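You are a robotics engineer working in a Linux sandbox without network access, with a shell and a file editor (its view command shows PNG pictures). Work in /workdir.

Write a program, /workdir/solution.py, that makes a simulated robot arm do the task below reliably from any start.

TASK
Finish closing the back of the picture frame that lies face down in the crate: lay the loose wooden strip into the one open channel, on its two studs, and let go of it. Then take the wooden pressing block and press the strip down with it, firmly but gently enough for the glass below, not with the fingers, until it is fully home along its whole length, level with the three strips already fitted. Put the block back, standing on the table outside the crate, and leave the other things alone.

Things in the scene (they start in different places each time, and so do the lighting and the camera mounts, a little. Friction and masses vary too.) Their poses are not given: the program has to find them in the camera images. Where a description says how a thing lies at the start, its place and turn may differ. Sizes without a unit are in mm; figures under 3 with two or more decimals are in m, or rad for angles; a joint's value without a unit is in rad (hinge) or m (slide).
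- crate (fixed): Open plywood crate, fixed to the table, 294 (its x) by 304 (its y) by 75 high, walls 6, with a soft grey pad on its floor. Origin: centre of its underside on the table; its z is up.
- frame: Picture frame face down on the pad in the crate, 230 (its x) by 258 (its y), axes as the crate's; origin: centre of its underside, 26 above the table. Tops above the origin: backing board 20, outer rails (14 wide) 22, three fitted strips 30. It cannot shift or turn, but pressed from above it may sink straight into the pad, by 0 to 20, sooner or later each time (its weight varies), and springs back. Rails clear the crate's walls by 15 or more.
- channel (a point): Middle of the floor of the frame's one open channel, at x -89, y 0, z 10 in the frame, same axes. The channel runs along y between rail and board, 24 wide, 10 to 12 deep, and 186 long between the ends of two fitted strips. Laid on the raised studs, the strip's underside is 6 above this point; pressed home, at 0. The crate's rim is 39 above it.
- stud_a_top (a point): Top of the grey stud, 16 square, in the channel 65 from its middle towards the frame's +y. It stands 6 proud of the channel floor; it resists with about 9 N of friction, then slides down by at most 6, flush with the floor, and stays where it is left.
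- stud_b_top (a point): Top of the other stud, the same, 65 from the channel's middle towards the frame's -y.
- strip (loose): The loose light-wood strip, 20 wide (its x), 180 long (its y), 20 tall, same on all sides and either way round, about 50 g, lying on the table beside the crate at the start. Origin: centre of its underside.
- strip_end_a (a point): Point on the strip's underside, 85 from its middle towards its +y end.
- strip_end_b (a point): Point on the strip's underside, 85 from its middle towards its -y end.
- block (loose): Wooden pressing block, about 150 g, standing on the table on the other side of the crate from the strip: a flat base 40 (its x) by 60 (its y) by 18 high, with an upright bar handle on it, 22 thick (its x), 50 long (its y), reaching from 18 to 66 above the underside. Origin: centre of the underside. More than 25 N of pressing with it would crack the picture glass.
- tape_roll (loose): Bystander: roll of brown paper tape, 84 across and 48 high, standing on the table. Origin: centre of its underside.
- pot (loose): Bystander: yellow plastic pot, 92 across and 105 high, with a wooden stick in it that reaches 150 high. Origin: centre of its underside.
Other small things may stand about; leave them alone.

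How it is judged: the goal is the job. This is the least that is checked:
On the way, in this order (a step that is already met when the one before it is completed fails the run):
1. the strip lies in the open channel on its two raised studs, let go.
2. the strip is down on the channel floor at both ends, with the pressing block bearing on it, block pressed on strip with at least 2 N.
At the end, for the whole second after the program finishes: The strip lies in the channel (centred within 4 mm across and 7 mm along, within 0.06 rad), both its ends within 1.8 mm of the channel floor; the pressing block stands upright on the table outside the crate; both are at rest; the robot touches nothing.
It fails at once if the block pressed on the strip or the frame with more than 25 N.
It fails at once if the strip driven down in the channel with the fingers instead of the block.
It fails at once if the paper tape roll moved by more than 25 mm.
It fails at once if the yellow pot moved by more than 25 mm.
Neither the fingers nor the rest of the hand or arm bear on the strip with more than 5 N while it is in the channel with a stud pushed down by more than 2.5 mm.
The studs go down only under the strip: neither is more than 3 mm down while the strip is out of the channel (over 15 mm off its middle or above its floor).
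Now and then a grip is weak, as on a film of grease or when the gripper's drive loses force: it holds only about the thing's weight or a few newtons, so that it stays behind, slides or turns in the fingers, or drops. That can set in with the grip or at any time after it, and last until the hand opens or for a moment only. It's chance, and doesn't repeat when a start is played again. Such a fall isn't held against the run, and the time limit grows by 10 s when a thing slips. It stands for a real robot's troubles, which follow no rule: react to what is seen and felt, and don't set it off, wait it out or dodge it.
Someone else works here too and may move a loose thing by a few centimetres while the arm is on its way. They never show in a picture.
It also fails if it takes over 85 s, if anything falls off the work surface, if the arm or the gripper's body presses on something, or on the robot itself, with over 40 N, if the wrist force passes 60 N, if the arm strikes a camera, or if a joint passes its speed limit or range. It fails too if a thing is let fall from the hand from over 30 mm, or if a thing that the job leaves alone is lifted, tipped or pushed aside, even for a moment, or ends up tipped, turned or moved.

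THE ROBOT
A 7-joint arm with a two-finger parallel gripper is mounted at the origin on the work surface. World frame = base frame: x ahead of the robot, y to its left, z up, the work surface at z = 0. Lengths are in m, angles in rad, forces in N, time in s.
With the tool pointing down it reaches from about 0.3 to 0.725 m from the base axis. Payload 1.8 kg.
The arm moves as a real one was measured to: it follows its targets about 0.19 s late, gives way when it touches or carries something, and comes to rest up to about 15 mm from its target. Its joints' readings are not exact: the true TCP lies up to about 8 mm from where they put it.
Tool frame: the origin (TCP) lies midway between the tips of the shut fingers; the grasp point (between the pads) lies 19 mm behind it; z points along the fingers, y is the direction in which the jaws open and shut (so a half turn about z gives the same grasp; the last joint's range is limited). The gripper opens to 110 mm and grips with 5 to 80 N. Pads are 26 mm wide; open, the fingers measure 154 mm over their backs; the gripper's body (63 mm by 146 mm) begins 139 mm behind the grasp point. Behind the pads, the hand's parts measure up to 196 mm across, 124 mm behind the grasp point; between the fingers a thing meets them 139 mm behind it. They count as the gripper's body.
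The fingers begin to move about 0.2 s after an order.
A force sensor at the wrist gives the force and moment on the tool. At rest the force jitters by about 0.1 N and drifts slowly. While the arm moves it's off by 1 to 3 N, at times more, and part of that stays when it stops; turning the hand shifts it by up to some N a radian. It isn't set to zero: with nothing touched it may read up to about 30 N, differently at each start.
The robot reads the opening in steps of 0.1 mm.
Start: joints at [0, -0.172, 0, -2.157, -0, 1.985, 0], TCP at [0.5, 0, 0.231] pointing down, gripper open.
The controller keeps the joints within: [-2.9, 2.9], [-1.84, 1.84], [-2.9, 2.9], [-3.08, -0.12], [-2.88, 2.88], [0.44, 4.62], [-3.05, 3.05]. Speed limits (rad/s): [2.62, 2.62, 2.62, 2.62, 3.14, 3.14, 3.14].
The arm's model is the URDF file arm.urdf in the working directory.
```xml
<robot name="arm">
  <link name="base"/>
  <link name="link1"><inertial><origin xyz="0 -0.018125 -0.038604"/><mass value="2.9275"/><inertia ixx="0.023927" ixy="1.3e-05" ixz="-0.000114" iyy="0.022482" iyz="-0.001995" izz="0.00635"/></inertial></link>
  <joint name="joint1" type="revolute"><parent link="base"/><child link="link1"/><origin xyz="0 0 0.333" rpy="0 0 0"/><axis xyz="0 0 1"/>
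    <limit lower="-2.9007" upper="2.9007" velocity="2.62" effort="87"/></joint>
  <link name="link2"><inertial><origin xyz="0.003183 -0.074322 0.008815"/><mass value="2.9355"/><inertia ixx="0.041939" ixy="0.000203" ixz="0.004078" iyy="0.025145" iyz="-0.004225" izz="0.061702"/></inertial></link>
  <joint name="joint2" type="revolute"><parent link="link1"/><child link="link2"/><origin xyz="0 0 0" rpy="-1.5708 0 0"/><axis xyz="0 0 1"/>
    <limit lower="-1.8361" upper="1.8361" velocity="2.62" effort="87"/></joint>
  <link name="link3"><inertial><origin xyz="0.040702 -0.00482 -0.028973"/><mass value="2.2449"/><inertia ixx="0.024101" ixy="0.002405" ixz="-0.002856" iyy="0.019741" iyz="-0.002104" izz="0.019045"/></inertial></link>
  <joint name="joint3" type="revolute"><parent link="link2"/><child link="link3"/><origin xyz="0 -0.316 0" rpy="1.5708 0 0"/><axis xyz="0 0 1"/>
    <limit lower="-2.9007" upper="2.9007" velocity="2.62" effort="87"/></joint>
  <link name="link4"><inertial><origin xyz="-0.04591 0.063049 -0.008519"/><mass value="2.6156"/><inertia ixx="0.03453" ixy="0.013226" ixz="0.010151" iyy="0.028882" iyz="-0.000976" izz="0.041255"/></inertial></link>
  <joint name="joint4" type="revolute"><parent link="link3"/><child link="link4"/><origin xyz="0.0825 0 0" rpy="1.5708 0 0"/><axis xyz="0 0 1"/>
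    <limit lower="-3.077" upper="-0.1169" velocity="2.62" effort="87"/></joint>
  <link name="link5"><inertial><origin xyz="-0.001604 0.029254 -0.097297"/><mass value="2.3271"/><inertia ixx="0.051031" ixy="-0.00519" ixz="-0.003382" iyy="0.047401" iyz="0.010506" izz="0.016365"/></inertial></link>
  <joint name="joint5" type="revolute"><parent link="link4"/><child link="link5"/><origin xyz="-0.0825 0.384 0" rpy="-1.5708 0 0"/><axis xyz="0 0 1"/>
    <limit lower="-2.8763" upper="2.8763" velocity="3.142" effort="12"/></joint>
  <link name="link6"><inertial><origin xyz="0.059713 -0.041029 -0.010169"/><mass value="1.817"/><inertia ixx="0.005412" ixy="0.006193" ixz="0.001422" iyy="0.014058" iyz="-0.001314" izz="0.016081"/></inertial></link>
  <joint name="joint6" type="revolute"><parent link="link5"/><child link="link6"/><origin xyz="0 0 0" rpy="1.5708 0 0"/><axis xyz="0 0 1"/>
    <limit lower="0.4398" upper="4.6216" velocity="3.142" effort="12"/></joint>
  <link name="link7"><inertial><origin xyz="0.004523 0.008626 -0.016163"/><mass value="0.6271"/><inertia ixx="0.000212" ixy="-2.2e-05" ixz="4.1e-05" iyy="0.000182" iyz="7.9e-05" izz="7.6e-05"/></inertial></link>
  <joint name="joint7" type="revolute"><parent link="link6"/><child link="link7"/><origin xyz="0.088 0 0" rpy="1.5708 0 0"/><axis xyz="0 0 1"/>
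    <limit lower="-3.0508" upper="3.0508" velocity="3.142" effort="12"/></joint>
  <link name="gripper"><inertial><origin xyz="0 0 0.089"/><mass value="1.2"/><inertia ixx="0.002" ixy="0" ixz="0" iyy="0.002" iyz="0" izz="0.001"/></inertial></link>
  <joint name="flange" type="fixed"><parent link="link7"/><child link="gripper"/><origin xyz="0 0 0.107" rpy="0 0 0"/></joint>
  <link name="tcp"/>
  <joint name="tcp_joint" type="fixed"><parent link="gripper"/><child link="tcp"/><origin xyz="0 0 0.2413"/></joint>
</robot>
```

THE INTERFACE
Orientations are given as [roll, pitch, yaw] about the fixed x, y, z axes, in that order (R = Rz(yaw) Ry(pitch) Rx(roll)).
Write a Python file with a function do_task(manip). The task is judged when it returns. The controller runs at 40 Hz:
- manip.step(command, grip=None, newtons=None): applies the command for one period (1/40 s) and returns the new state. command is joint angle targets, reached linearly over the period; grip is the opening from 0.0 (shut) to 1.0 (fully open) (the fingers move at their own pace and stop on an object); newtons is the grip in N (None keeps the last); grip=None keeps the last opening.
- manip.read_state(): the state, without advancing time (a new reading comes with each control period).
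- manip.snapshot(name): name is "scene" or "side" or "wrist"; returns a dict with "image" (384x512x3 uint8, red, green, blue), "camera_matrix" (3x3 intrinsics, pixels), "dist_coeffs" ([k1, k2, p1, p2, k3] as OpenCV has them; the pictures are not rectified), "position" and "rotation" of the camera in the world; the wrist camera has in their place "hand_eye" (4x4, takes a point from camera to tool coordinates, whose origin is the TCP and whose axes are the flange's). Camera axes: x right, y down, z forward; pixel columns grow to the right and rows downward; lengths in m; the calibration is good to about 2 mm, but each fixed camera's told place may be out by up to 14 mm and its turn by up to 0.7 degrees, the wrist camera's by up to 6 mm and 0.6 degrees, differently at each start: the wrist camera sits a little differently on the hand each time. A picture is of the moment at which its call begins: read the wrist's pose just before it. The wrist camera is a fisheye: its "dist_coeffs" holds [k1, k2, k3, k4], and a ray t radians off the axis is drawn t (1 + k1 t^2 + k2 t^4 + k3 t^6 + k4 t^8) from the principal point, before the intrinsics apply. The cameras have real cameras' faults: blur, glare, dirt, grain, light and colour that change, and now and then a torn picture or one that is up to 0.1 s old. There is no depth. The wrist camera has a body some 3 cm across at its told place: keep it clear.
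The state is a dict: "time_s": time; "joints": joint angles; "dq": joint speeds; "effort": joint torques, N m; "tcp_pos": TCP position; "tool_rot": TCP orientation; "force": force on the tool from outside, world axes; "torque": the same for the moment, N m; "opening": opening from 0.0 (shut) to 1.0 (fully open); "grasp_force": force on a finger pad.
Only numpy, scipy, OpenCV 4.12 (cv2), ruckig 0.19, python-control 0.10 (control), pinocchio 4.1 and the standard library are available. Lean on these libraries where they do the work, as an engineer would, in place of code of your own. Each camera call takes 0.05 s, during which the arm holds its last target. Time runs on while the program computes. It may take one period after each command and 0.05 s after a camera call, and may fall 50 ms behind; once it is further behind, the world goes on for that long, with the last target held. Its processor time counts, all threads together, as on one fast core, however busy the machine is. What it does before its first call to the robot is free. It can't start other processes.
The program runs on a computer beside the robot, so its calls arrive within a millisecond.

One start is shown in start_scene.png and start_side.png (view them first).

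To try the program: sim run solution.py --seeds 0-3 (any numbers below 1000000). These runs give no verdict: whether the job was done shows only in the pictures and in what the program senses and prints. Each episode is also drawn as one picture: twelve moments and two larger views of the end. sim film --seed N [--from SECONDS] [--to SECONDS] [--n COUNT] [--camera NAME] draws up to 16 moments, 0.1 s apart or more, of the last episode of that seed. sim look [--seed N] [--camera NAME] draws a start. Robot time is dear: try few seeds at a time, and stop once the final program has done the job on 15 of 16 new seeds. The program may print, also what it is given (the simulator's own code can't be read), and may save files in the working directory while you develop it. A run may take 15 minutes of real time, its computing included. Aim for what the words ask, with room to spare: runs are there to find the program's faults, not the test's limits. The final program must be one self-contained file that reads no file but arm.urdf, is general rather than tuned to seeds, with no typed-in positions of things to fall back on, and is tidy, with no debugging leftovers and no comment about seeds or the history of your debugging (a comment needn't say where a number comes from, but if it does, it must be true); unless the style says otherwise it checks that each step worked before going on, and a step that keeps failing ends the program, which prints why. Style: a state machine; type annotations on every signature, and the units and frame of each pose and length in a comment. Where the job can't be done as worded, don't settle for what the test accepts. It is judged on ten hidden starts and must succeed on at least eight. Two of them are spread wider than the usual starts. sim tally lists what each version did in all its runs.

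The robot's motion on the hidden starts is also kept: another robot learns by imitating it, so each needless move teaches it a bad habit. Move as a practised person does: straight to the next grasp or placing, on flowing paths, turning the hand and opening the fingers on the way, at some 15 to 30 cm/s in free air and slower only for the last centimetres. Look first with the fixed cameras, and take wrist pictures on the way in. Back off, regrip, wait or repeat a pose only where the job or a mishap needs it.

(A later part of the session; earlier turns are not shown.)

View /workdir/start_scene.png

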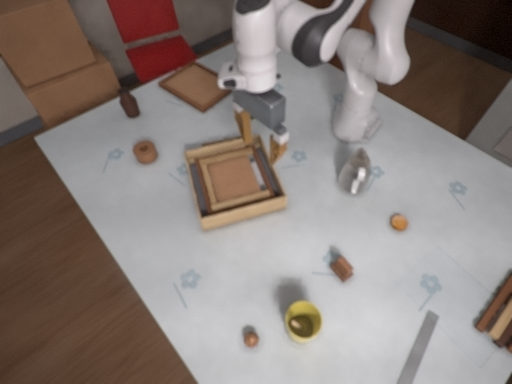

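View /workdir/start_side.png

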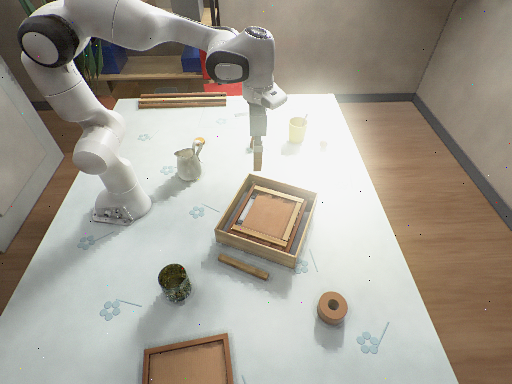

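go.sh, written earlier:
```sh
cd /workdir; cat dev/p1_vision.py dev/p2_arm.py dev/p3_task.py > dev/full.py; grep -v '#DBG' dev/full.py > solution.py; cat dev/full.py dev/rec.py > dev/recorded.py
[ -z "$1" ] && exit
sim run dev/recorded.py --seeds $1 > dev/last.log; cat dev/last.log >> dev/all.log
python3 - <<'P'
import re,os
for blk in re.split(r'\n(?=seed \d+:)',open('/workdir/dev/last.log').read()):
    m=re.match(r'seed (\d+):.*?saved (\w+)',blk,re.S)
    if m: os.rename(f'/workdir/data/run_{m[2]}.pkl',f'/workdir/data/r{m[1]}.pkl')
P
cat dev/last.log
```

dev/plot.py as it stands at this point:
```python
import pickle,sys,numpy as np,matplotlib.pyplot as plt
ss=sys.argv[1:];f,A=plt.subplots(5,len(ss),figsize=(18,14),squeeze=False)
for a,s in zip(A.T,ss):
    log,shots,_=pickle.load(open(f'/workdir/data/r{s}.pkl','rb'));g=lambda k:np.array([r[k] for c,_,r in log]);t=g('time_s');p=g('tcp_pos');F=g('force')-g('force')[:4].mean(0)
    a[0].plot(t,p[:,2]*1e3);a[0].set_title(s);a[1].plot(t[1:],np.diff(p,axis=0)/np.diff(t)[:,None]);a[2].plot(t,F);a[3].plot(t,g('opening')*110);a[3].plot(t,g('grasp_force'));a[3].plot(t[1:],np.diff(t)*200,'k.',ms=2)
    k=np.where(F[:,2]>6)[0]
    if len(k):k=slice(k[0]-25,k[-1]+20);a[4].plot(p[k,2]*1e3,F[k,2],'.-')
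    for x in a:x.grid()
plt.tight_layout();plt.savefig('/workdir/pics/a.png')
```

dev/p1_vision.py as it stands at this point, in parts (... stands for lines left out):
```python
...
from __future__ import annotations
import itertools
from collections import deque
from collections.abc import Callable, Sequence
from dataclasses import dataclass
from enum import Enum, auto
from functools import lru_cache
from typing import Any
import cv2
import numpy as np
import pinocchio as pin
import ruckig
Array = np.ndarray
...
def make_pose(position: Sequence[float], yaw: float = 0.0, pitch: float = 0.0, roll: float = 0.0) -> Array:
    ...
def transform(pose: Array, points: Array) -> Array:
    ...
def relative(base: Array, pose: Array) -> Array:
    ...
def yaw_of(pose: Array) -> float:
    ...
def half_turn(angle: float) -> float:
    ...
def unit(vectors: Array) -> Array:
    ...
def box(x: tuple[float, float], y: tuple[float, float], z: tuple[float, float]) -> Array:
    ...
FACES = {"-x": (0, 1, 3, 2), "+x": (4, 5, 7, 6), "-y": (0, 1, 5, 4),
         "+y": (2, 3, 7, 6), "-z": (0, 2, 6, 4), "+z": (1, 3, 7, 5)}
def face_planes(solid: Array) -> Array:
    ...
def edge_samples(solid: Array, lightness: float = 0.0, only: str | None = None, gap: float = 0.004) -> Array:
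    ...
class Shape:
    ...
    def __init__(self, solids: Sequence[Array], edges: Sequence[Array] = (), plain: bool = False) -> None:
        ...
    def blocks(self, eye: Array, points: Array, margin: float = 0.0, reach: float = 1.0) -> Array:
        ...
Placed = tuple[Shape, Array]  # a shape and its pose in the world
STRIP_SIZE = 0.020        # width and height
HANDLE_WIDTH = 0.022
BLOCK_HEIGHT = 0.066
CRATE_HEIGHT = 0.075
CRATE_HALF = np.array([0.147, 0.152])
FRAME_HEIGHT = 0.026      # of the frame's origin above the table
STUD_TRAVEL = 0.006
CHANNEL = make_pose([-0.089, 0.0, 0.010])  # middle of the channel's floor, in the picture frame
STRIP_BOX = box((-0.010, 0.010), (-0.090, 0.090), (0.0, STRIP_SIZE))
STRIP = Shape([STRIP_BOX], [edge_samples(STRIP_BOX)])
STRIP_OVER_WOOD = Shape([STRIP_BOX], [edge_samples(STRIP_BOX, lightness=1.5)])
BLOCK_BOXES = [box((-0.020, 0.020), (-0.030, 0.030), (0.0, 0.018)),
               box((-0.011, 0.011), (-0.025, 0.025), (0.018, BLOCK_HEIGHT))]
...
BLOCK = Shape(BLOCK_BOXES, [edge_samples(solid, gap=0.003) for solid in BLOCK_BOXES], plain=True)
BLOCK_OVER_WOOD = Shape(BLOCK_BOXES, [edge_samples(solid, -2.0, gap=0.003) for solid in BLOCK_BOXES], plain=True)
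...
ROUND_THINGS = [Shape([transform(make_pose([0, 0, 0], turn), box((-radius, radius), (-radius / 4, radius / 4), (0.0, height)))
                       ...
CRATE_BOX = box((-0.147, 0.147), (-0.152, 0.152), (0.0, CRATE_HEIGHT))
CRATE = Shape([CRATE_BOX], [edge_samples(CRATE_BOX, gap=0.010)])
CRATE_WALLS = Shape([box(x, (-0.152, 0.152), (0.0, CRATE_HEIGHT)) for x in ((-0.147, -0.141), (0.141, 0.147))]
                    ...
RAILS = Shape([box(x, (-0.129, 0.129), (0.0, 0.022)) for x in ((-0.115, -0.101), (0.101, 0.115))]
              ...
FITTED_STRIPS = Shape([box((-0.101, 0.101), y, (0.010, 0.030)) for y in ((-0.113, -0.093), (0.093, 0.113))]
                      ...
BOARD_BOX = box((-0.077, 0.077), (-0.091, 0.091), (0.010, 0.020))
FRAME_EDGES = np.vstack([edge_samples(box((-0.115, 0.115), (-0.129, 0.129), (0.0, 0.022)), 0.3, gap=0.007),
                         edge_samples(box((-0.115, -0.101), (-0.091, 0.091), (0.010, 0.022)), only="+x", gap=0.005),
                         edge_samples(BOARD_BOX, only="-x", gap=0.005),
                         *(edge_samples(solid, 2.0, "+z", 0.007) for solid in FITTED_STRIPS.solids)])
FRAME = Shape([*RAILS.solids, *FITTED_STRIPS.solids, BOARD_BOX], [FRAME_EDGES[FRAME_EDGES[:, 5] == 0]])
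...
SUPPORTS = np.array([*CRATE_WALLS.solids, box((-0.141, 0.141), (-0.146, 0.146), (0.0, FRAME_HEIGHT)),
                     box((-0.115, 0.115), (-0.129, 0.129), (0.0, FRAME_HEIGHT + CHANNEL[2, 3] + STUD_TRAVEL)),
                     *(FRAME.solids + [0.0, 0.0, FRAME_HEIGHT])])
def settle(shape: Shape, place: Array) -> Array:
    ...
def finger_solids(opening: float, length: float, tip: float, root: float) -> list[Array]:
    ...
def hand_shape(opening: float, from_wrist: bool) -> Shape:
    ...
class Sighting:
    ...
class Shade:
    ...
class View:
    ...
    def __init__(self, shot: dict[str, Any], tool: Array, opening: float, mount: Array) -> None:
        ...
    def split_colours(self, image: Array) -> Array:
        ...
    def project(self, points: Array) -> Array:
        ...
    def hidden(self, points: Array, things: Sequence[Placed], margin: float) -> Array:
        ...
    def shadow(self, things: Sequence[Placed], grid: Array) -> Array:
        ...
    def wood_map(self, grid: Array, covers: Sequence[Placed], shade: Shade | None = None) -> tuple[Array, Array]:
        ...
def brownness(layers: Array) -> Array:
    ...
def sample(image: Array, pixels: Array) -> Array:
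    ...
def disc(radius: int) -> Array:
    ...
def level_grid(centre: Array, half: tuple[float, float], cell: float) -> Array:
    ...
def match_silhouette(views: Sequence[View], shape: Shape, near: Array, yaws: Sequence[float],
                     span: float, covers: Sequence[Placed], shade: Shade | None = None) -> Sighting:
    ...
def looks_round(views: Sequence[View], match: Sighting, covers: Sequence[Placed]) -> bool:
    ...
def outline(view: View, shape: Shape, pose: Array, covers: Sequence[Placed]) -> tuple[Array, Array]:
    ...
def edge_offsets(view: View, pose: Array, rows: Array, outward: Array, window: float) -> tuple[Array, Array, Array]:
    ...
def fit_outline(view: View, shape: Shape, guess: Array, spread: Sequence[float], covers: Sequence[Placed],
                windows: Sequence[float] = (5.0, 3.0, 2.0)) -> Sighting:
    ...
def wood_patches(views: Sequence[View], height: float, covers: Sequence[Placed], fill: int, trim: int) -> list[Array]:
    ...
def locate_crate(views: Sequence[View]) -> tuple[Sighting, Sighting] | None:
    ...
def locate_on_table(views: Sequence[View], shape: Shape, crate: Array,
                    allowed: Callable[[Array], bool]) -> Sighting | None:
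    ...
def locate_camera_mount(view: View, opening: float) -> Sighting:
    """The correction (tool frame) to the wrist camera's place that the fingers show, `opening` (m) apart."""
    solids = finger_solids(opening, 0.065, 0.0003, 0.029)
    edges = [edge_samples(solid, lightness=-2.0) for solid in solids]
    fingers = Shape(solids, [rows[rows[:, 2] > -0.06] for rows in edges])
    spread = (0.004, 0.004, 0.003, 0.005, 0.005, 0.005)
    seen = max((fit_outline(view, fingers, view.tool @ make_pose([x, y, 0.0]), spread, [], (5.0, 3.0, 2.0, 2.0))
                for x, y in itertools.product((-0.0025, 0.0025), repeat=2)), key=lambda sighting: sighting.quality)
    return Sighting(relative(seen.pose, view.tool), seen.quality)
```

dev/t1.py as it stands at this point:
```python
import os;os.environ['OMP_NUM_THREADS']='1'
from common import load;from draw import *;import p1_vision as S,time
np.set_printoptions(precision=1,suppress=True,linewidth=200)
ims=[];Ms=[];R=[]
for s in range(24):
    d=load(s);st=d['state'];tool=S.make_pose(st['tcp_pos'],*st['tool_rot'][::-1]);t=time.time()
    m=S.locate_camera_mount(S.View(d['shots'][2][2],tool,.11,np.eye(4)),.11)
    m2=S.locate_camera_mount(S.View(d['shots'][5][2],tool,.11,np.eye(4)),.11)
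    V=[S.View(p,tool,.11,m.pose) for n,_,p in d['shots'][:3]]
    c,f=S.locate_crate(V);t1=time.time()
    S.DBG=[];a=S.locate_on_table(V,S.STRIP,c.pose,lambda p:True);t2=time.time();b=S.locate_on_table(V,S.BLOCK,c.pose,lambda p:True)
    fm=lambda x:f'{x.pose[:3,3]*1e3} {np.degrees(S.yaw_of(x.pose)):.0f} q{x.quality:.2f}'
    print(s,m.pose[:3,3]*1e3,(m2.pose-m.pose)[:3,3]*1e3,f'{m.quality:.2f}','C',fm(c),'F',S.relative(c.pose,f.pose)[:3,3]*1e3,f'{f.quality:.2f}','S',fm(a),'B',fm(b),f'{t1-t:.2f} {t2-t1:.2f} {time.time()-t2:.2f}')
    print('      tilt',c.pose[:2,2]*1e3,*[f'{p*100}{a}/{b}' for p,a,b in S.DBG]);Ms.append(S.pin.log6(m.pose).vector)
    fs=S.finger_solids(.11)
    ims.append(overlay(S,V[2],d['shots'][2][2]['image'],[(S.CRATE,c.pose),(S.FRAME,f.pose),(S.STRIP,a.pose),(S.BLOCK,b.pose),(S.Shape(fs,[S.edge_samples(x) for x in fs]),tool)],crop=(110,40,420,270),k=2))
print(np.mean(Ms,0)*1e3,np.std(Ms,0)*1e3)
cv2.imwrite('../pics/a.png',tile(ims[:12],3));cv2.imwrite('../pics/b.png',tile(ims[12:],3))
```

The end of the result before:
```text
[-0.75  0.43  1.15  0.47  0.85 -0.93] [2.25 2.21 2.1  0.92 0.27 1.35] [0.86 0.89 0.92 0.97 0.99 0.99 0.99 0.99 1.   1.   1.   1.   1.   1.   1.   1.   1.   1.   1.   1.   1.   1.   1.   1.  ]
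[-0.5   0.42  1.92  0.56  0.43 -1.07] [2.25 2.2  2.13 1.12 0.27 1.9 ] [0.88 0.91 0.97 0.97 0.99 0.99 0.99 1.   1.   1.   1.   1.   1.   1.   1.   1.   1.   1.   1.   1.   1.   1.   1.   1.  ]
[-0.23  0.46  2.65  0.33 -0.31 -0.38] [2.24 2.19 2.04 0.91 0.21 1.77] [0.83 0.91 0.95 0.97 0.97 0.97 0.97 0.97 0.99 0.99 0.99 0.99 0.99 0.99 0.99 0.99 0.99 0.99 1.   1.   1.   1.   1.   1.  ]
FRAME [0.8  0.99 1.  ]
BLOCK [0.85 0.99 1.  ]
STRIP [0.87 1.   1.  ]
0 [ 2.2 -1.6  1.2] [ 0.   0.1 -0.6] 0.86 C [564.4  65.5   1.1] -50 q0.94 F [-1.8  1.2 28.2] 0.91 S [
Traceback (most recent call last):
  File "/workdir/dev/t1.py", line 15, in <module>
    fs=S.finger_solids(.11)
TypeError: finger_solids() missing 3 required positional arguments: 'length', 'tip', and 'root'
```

```bash
cd /workdir/dev; sed -i 's/0.0003, 0.029)/0.0003, 0.0255)/' p1_vision.py; sed -i 's/finger_solids(.11)/finger_solids(.11,.065,.0003,.0255)/' t1.py; python3 t1.py | grep -v tilt | cut -c1-100 | awk 'NR%3==1'
cat > weak.py <<'E'
import pickle,sys,numpy as np
a,b=(sys.argv[1].split('-')*2)[:2]
for s in range(int(a),int(b)+1):
    log,shots,_=pickle.load(open(f'/workdir/data/r{s}.pkl','rb'));g=lambda k:np.array([r[k] for c,_,r in log]);t=g('time_s');f=g('grasp_force');c=np.array([l[1] for l in log]);o=[]
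    shut=np.convolve(c==0,np.ones(18))[:len(c)]==18
    w=shut&(abs(f-30)>.7)&(abs(f-60)>4)
    for i in np.where(w[1:]&~w[:-1])[0]+1:
        j=i
        while j<len(w)-1 and w[j]:j+=1
        o.append(f'{t[i]:.1f}-{t[j]:.1f}s {np.median(f[i:j+1]):.0f}N')
    F=g('force')-g('force')[:4].mean(0);print(s,'maxlat %.1f'%np.hypot(*F[:,:2].T).max(),'weak:',o)
E
bash go.sh 10-17 | grep -vE ' (frame|strip|block) (0\.[89]|1\.0)|drawn|saved'; python3 weak.py 0-17; python3 plot.py 10 11 12
```

View /workdir/pics/a.png

```text
0 [ 1.8 -1.5  0.6] [ 0.2  0.  -0.5] 0.88 C [564.1  65.5   1.8] -50 q0.94 F [-1.8  1.2 28.2] 0.91 S [
3 [-1.6  0.3  1.4] [-0.  0. -0.] 0.99 C [600.   74.2   4.4] 9 q1.00 F [ 0.1 -0.1 25.6] 1.00 S [ 497.
6 [-1.4 -1.7  3.4] [ 0.1 -0.1 -0.6] 0.97 C [593.1  92.2   3.8] -13 q1.00 F [-0.1 -0.  25.8] 0.93 S [
9 [-1.9 -2.3  1.2] [-0.   0.  -0.1] 0.96 C [597.9  43.4   5. ] 29 q1.00 F [-0.2  0.  25.4] 1.00 S [4
12 [-3.1  1.1  2.2] [ 0. -0.  0.] 1.00 C [594.7   7.8   5.9] -33 q1.00 F [-0.3 -0.1 25.9] 1.00 S [ 4
15 [-1.8  5.9  2.3] [0. 0. 0.] 1.00 C [686.1 -82.2   7. ] -47 q1.00 F [ 0.8  0.1 25.4] 1.00 S [514. 
18 [ 1.9 -0.4  2.1] [ 0.1 -0.  -0.2] 0.97 C [626.8  55.6   6.1] -43 q1.00 F [-0.2 -0.2 24.8] 0.89 S 
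21 [-3.6 -0.3  1. ] [ 0. -0. -0.] 1.00 C [596.7  10.2   5.1] -42 q1.00 F [-0.4  0.2 25.8] 0.96 S [52
[-0.8  0.4  0.7  0.4  0.9 -0.6] [2.2 2.2 1.7 0.7 0.3 1.1]
seed 10: ran (24.17 s, 0.55 s of it while the program computed)
  peaks (forces smoothed over 0.04 s; joint_speed as a share of its limit): {'wrist_N': 19.07, 'joint_speed': 0.58}
  printed:
    mount [ 1.3  4.3 -2.3] [-1.  1.  0.] crate [694.   -7.2   6.2] [  -4.  -12. -629.]
    1.90 strip 0.42 [ 462.6 -262.1    3.4] [   2.   14. 2326.] z 137
    3.67 in hand 1.0 [ 1.  -0.3  9.2] [-3139.     0. -1572.] 17.7 30
    7.47 seat [ 1.5 -1.8  6.3] [    5.     3. -3141.]
    laid 1.0 [ 1.7 -1.5  5.8] [    6.     5. -3141.]
    10.93 in hand 1.0 [-0.9 -0.4 24.9] [ 3140.    -2. -1566.] 19.4 60
    The block went down 5.9 mm with the strip.
    slid -0.007725302671098739 [5.98529885 6.02023593 5.92382383]
    Done: the strip is home and the block is back on the table.
seed 11: ran (26.72 s, 0.45 s of it while the program computed)
  peaks (forces smoothed over 0.04 s; joint_speed as a share of its limit): {'wrist_N': 20.17, 'joint_speed': 0.23}
  printed:
    mount [ 2.7 -2.  -1.7] [ 1.  1. -1.] crate [659.4 -78.8   8.4] [ -10.  -12. -848.]
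    2.23 strip 0.79 [394.5 434.2 -15.9] [   9.   11. 2250.] z 128
    4.00 in hand 1.0 [-1.2  0.4  9. ] [-3140.    -2. -1566.] 17.7 30
    6.38 frame 0.74 [661.6 -73.6  33.9] [  -6.  -14. -843.] z 121
    8.03 seat [-0.   0.1  6.1] [   -0.    -1. -3141.]
    laid 1.0 [ 0.7 -0.3  5. ] [    0.     2. -3134.]
    10.22 block 0.00 [ 430.6 -328.7    8.4] [   0.   -0. 2131.] z 112
    10.47 block 0.73 [ 427.8 -345.9    8.4] [ -17.   18. 1674.] z 112
    11.97 in hand 0.89 [ 0.1  0.2 25.2] [ 3142.     1. -1585.] 19.4 60
    13.97 frame 0.76 [658.8 -74.4  32.2] [  -0.  -22. -841.] z 137
    14.22 frame 0.73 [657.  -71.1  33.6] [  -4.  -22. -837.] z 137
    The block went down 8.3 mm with the strip.
    slid -0.006013857817989538 [9.06996981 8.88549775 8.3013869 ]
    Done: the strip is home and the block is back on the table.
seed 12: stopped at 7.63 s: the program stopped with an error, or used up its computing time (7.63 s, 0.53 s of it while the program computed)
  peaks (forces smoothed over 0.04 s; joint_speed as a share of its limit): {'wrist_N': 2.56, 'joint_speed': 0.21}
  printed:
    Traceback (most recent call last):
      File "/workdir/dev/recorded.py", line 1266, in do_task
        try:_real_do_task(p)
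            ~~~~~~~~~~~~~^^^
      File "/workdir/dev/recorded.py", line 1251, in do_task
        Job(manip).run()
        ~~~~~~~~~~~~~~^^
      File "/workdir/dev/recorded.py", line 803, in run
        state = getattr(self, state.name.lower())()
      File "/workdir/dev/recorded.py", line 864, in lay_strip
        self.set_down(lambda: self.over_channel(STUD_TRAVEL), 0.0025, self.watch_channel)
        ~~~~~~~~~~~~~^^^^^^^^^^^^^^^^^^^^^^^^^^^^^^^^^^^^^^^^^^^^^^^^^^^^^^^^^^^^^^^^^^^^
      File "/workdir/dev/recorded.py", line 1149, in set_down
        touched = self.approach(target, 0.02, (0.07 if watch else 0.15, TOUCH_SPEED), overshoot, watch)
      File "/workdir/dev/recorded.py", line 1111, in approach
        self.step()
        ~~~~~~~~~^^
      File "/workdir/dev/recorded.py", line 1064, in step
        arm.step()
        ~~~~~~~~^^
      File "/workdir/dev/recorded.py", line 663, in step
        self.advance_plan()
        ~~~~~~~~~~~~~~~~~^^
      File "/workdir/dev/recorded.py", line 655, in advance_plan
        x, y, *angles = self.across.advance()
                        ~~~~~~~~~~~~~~~~~~~^^
      File "/workdir/dev/recorded.py", line 558, in advance
        self.planner.update(self.request, self.result)
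        ~~~~~~~~~~~~~~~~~~~^^^^^^^^^^^^^^^^^^^^^^^^^^^
    ruckig.RuckigError: 
    [ruckig] error in step 2 in dof: 4 for t sync: 0.000000 input: 
    inp.synchronization = Synchronization.Phase
    inp.current_position = [0.5185188285277721, 0.06240490576763546, 1.001980657312314, -0.001493798223149255, -0.01569903651823525]
    inp.current_velocity = [1.346661048190142e-20, 7.036881055863482e-20, 7.589415207398531e-19, -3.081487911019577e-33, 4.617398039792567e-14]
    inp.current_acceleration = [3.469446951953614e-18, 0, 0, 0, -3.636583395220588e-12]
    inp.target_position = [0.5185188285277721, 0.06240490576763565, 1.001980657312314, -0.001493798223149255, -0.01569903651823594]
    inp.target_velocity = [0, 0, 0, 0, 0]
    inp.target_acceleration = [0, 0, 0, 0, 0]
    inp.max_velocity = [0.196, 0.196, 1.3, 0.5, 0.5]
    inp.max_acceleration = [0.7, 0.7, 3.5, 1.5, 1.5]
    inp.max_jerk = [3.5, 3.5, 18, 8, 8]
    inp.max_position = [inf, inf, inf, inf, inf]
    inp.min_position = [-inf, -inf, -inf, -inf, -inf]
    
    mount [-3.1  1.   2.2] [ 0.  1. -1.] crate [594.6   7.9   6. ] [  -5.  -14. -580.]
    4.08 in hand 1.0 [-0.   0.   9.1] [-3140.    -3. -1568.] 17.7 30
seed 13: stopped at 19.50 s: the program stopped with an error, or used up its computing time (19.5 s, 0.42 s of it while the program computed)
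  peaks (forces smoothed over 0.04 s; joint_speed as a share of its limit): {'wrist_N': 18.6, 'joint_speed': 0.49}; upsets: ['strip was moved 32 mm at 1.1 s']
  printed:
    Traceback (most recent call last):
      File "/workdir/dev/recorded.py", line 1266, in do_task
        try:_real_do_task(p)
            ~~~~~~~~~~~~~^^^
      File "/workdir/dev/recorded.py", line 1251, in do_task
        Job(manip).run()
        ~~~~~~~~~~~~~~^^
      File "/workdir/dev/recorded.py", line 803, in run
        state = getattr(self, state.name.lower())()
      File "/workdir/dev/recorded.py", line 913, in return_block
        if not self.set_down(lambda: self.carrying_to(self.block_home), 0.02, None):
               ~~~~~~~~~~~~~^^^^^^^^^^^^^^^^^^^^^^^^^^^^^^^^^^^^^^^^^^^^^^^^^^^^^^^
      File "/workdir/dev/recorded.py", line 1149, in set_down
        touched = self.approach(target, 0.02, (0.07 if watch else 0.15, TOUCH_SPEED), overshoot, watch)
      File "/workdir/dev/recorded.py", line 1111, in approach
        self.step()
        ~~~~~~~~~^^
      File "/workdir/dev/recorded.py", line 1064, in step
        arm.step()
        ~~~~~~~~^^
      File "/workdir/dev/recorded.py", line 663, in step
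        self.advance_plan()
        ~~~~~~~~~~~~~~~~~^^
      File "/workdir/dev/recorded.py", line 655, in advance_plan
        x, y, *angles = self.across.advance()
                        ~~~~~~~~~~~~~~~~~~~^^
      File "/workdir/dev/recorded.py", line 558, in advance
        self.planner.update(self.request, self.result)
        ~~~~~~~~~~~~~~~~~~~^^^^^^^^^^^^^^^^^^^^^^^^^^^
    ruckig.RuckigError: 
    [ruckig] error in step 2 in dof: 3 for t sync: 0.014731 input: 
    inp.synchronization = Synchronization.Phase
    inp.current_position = [0.5103701269482163, 0.3162979395084323, -0.8366893896648544, -0.0228213262900575, -0.002908465871798045]
    inp.current_velocity = [-0.0003797473978100108, 0.0003550785999020378, 0.001826119345989047, -0.0008679998388779493, -0.0008679940521408979]
    inp.current_acceleration = [0.05155804287097067, -0.04985530524551175, -0.256398706033555, 0.1178473479635719, 0.1178469551335724]
    inp.target_position = [0.5103682622784432, 0.3162996254766023, -0.8366807190234216, -0.0228255884350177, -0.002912727974136331]
    inp.target_velocity = [0, 0, 0, 0, 0]
    inp.target_acceleration = [0, 0, 0, 0, 0]
    inp.max_velocity = [0.2076916553075073, 0.2076916553075073, 1.3, 0.5, 0.5]
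    inp.max_acceleration = [0.7, 0.7, 3.5, 1.5, 1.5]
    inp.max_jerk = [3.5, 3.5, 18, 8, 8]
    inp.max_position = [inf, inf, inf, inf, inf]
    inp.min_position = [-inf, -inf, -inf, -inf, -inf]
    
    mount [-1.7 -3.   1.5] [ 1.  1. -1.] crate [615.1  29.3   6. ] [  -7.  -21. -430.]
    3.25 in hand 1.0 [-1.4  0.5  9.4] [-3141.    -5. -1567.] 17.7 30
    6.83 seat [-0.1 -0.   6.3] [1. 1. 1.]
    laid 1.0 [-0.  -0.4  3.9] [ 1. 10.  3.]
    8.45 block 0.75 [511.9 315.    6. ] [-21.   2. 684.] z 112
    10.25 in hand 0.97 [-2.8  2.3 24.8] [-3139.     0. -1644.] 19.7 60
    The block went down 6.0 mm with the strip.
    slid -0.002987124299486218 [6.11328895 6.04569668 5.96020831]
seed 14: ran (28.52 s, 0.92 s of it while the program computed)
  peaks (forces smoothed over 0.04 s; joint_speed as a share of its limit): {'wrist_N': 18.71, 'joint_speed': 0.25}
  printed:
    mount [ 0.7 -0.9  0.4] [ 0.  1. -1.] crate [644.5  25.7   5.3] [-20.  -5. 648.]
    2.38 strip 0.61 [460.3 398.9   1.1] [ -19.    8. 1319.] z 132
    4.12 in hand 1.0 [-1.6  0.4  9.3] [-3141.    -3. -1569.] 17.7 30
    4.5 s, LAY_STRIP: the strip slipped from the fingers
    table search (0.6726166009902954, '[457.2 402.4   0. ] [   0.   -0. 1300.]')
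    6.87 in hand 1.0 [-0.8  0.4  9.6] [-3140.    -2. -1567.] 16.9 30
    10.92 seat [1.3 1.8 6.4] [ 5. -3. -3.]
    laid 0.9428571428571428 [1.7 1.3 5.1] [ 4.  1. -1.]
    12.64 block 0.71 [ 559.  -293.7    5.3] [-27.  -5. 781.] z 112
    14.44 in hand 0.95 [-2.2  2.2 24.6] [-3141.     4. -1663.] 19.5 60
    16.24 frame 0.75 [643.7  30.9  36.7] [-19. -11. 643.] z 137
    The block went down 6.1 mm with the strip.
    slid -0.0040427370559327595 [6.08647283 6.11657915 8.12341683]
    Done: the strip is home and the block is back on the table.
seed 15: ran (24.64 s, 0.62 s of it while the program computed)
  peaks (forces smoothed over 0.04 s; joint_speed as a share of its limit): {'wrist_N': 18.43, 'joint_speed': 0.33}
  printed:
    mount [-1.8  5.9  2.2] [ 0.  1. -0.] crate [686.1 -82.2   7. ] [  -2.  -13. -821.]
    1.77 strip 0.59 [513.  255.1   0.3] [  -5.   10. 1702.] z 148
    3.54 in hand 1.0 [-0.3  0.1  8.3] [ 3141.    -1. -1569.] 17.7 30
    7.09 seat [ 0.2 -0.4  6.4] [    1.    -0. -3141.]
    laid 1.0 [ 0.7 -1.4  4.7] [   -2.    -3. -3139.]
    9.09 block 0.00 [ 424.3 -274.3    7. ] [  0.  -0. 785.] z 112
    10.77 in hand 1.0 [-0.9  0.2 25. ] [-3141.    -5. -1580.] 19.7 60
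    The block went down 5.9 mm with the strip.
    slid -0.0022646216468680085 [5.93405274 6.12644646 6.19095494]
    Done: the strip is home and the block is back on the table.
seed 16: ran (3.19 s, 0.39 s of it while the program computed)
  peaks (forces smoothed over 0.04 s; joint_speed as a share of its limit): {'wrist_N': 0.03, 'joint_speed': 0.0}
  printed:
    0.3 s, SURVEY: the crate with the frame is not to be seen
    0.7 s, SURVEY: the crate with the frame is not to be seen
    1.1 s, SURVEY: the crate with the frame is not to be seen
    1.4 s, SURVEY: the crate with the frame is not to be seen
    1.8 s, SURVEY: the crate with the frame is not to be seen
    Giving up: SURVEY failed 5 times.
seed 17: ran (26.37 s, 0.78 s of it while the program computed)
  peaks (forces smoothed over 0.04 s; joint_speed as a share of its limit): {'wrist_N': 18.47, 'joint_speed': 0.47}
  printed:
    0.3 s, SURVEY: the crate with the frame is not to be seen
    0.7 s, SURVEY: the crate with the frame is not to be seen
    1.1 s, SURVEY: the crate with the frame is not to be seen
    mount [-5.   0.9  4.1] [ 4.  3. -7.] crate [687.4 -72.8   8. ] [ -14.  -18. -237.]
    2.85 strip 0.63 [441.4 253.2   2.6] [   1.   22. 2261.] z 143
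    4.62 in hand 1.0 [-0.8  0.1  9. ] [-3140.    -2. -1569.] 17.7 30
    8.25 seat [-0.2 -0.4  6.3] [   1.   -1. 3141.]
    laid 1.0 [ 0.6 -0.9  5.3] [    2.     2. -3138.]
    10.47 block 0.00 [ 511.5 -450.     8. ] [   0.   -0. 2447.] z 113
    10.72 block 0.76 [ 509.5 -445.2    7.9] [-21.   0. 997.] z 112
    12.53 in hand 0.97 [-0.4  0.7 25.4] [-3141.     1. -1625.] 19.7 60
    The block went down 6.1 mm with the strip.
    slid -0.003969717252666333 [6.07040652 6.19884098 6.06510191]
    Done: the strip is home and the block is back on the table.
8 run
0 maxlat 3.5 weak: []
1 maxlat 5.5 weak: []
2 maxlat 5.5 weak: []
3 maxlat 4.3 weak: []
4 maxlat 3.6 weak: []
5 maxlat 4.7 weak: []
6 maxlat 6.1 weak: []
7 maxlat 13.4 weak: ['5.6-7.5s 7N']
8 maxlat 6.3 weak: ['10.9-24.3s 65N']
9 maxlat 6.0 weak: []
10 maxlat 5.3 weak: ['4.4-7.5s 22N', '11.8-11.8s 15N']
11 maxlat 3.4 weak: ['4.3-8.1s 21N', '12.1-12.2s 25N']
12 maxlat 3.3 weak: []
13 maxlat 4.8 weak: []
14 maxlat 4.3 weak: ['4.2-4.7s 1N']
15 maxlat 6.3 weak: []
16 maxlat 0.3 weak: []
17 maxlat 3.9 weak: []
```

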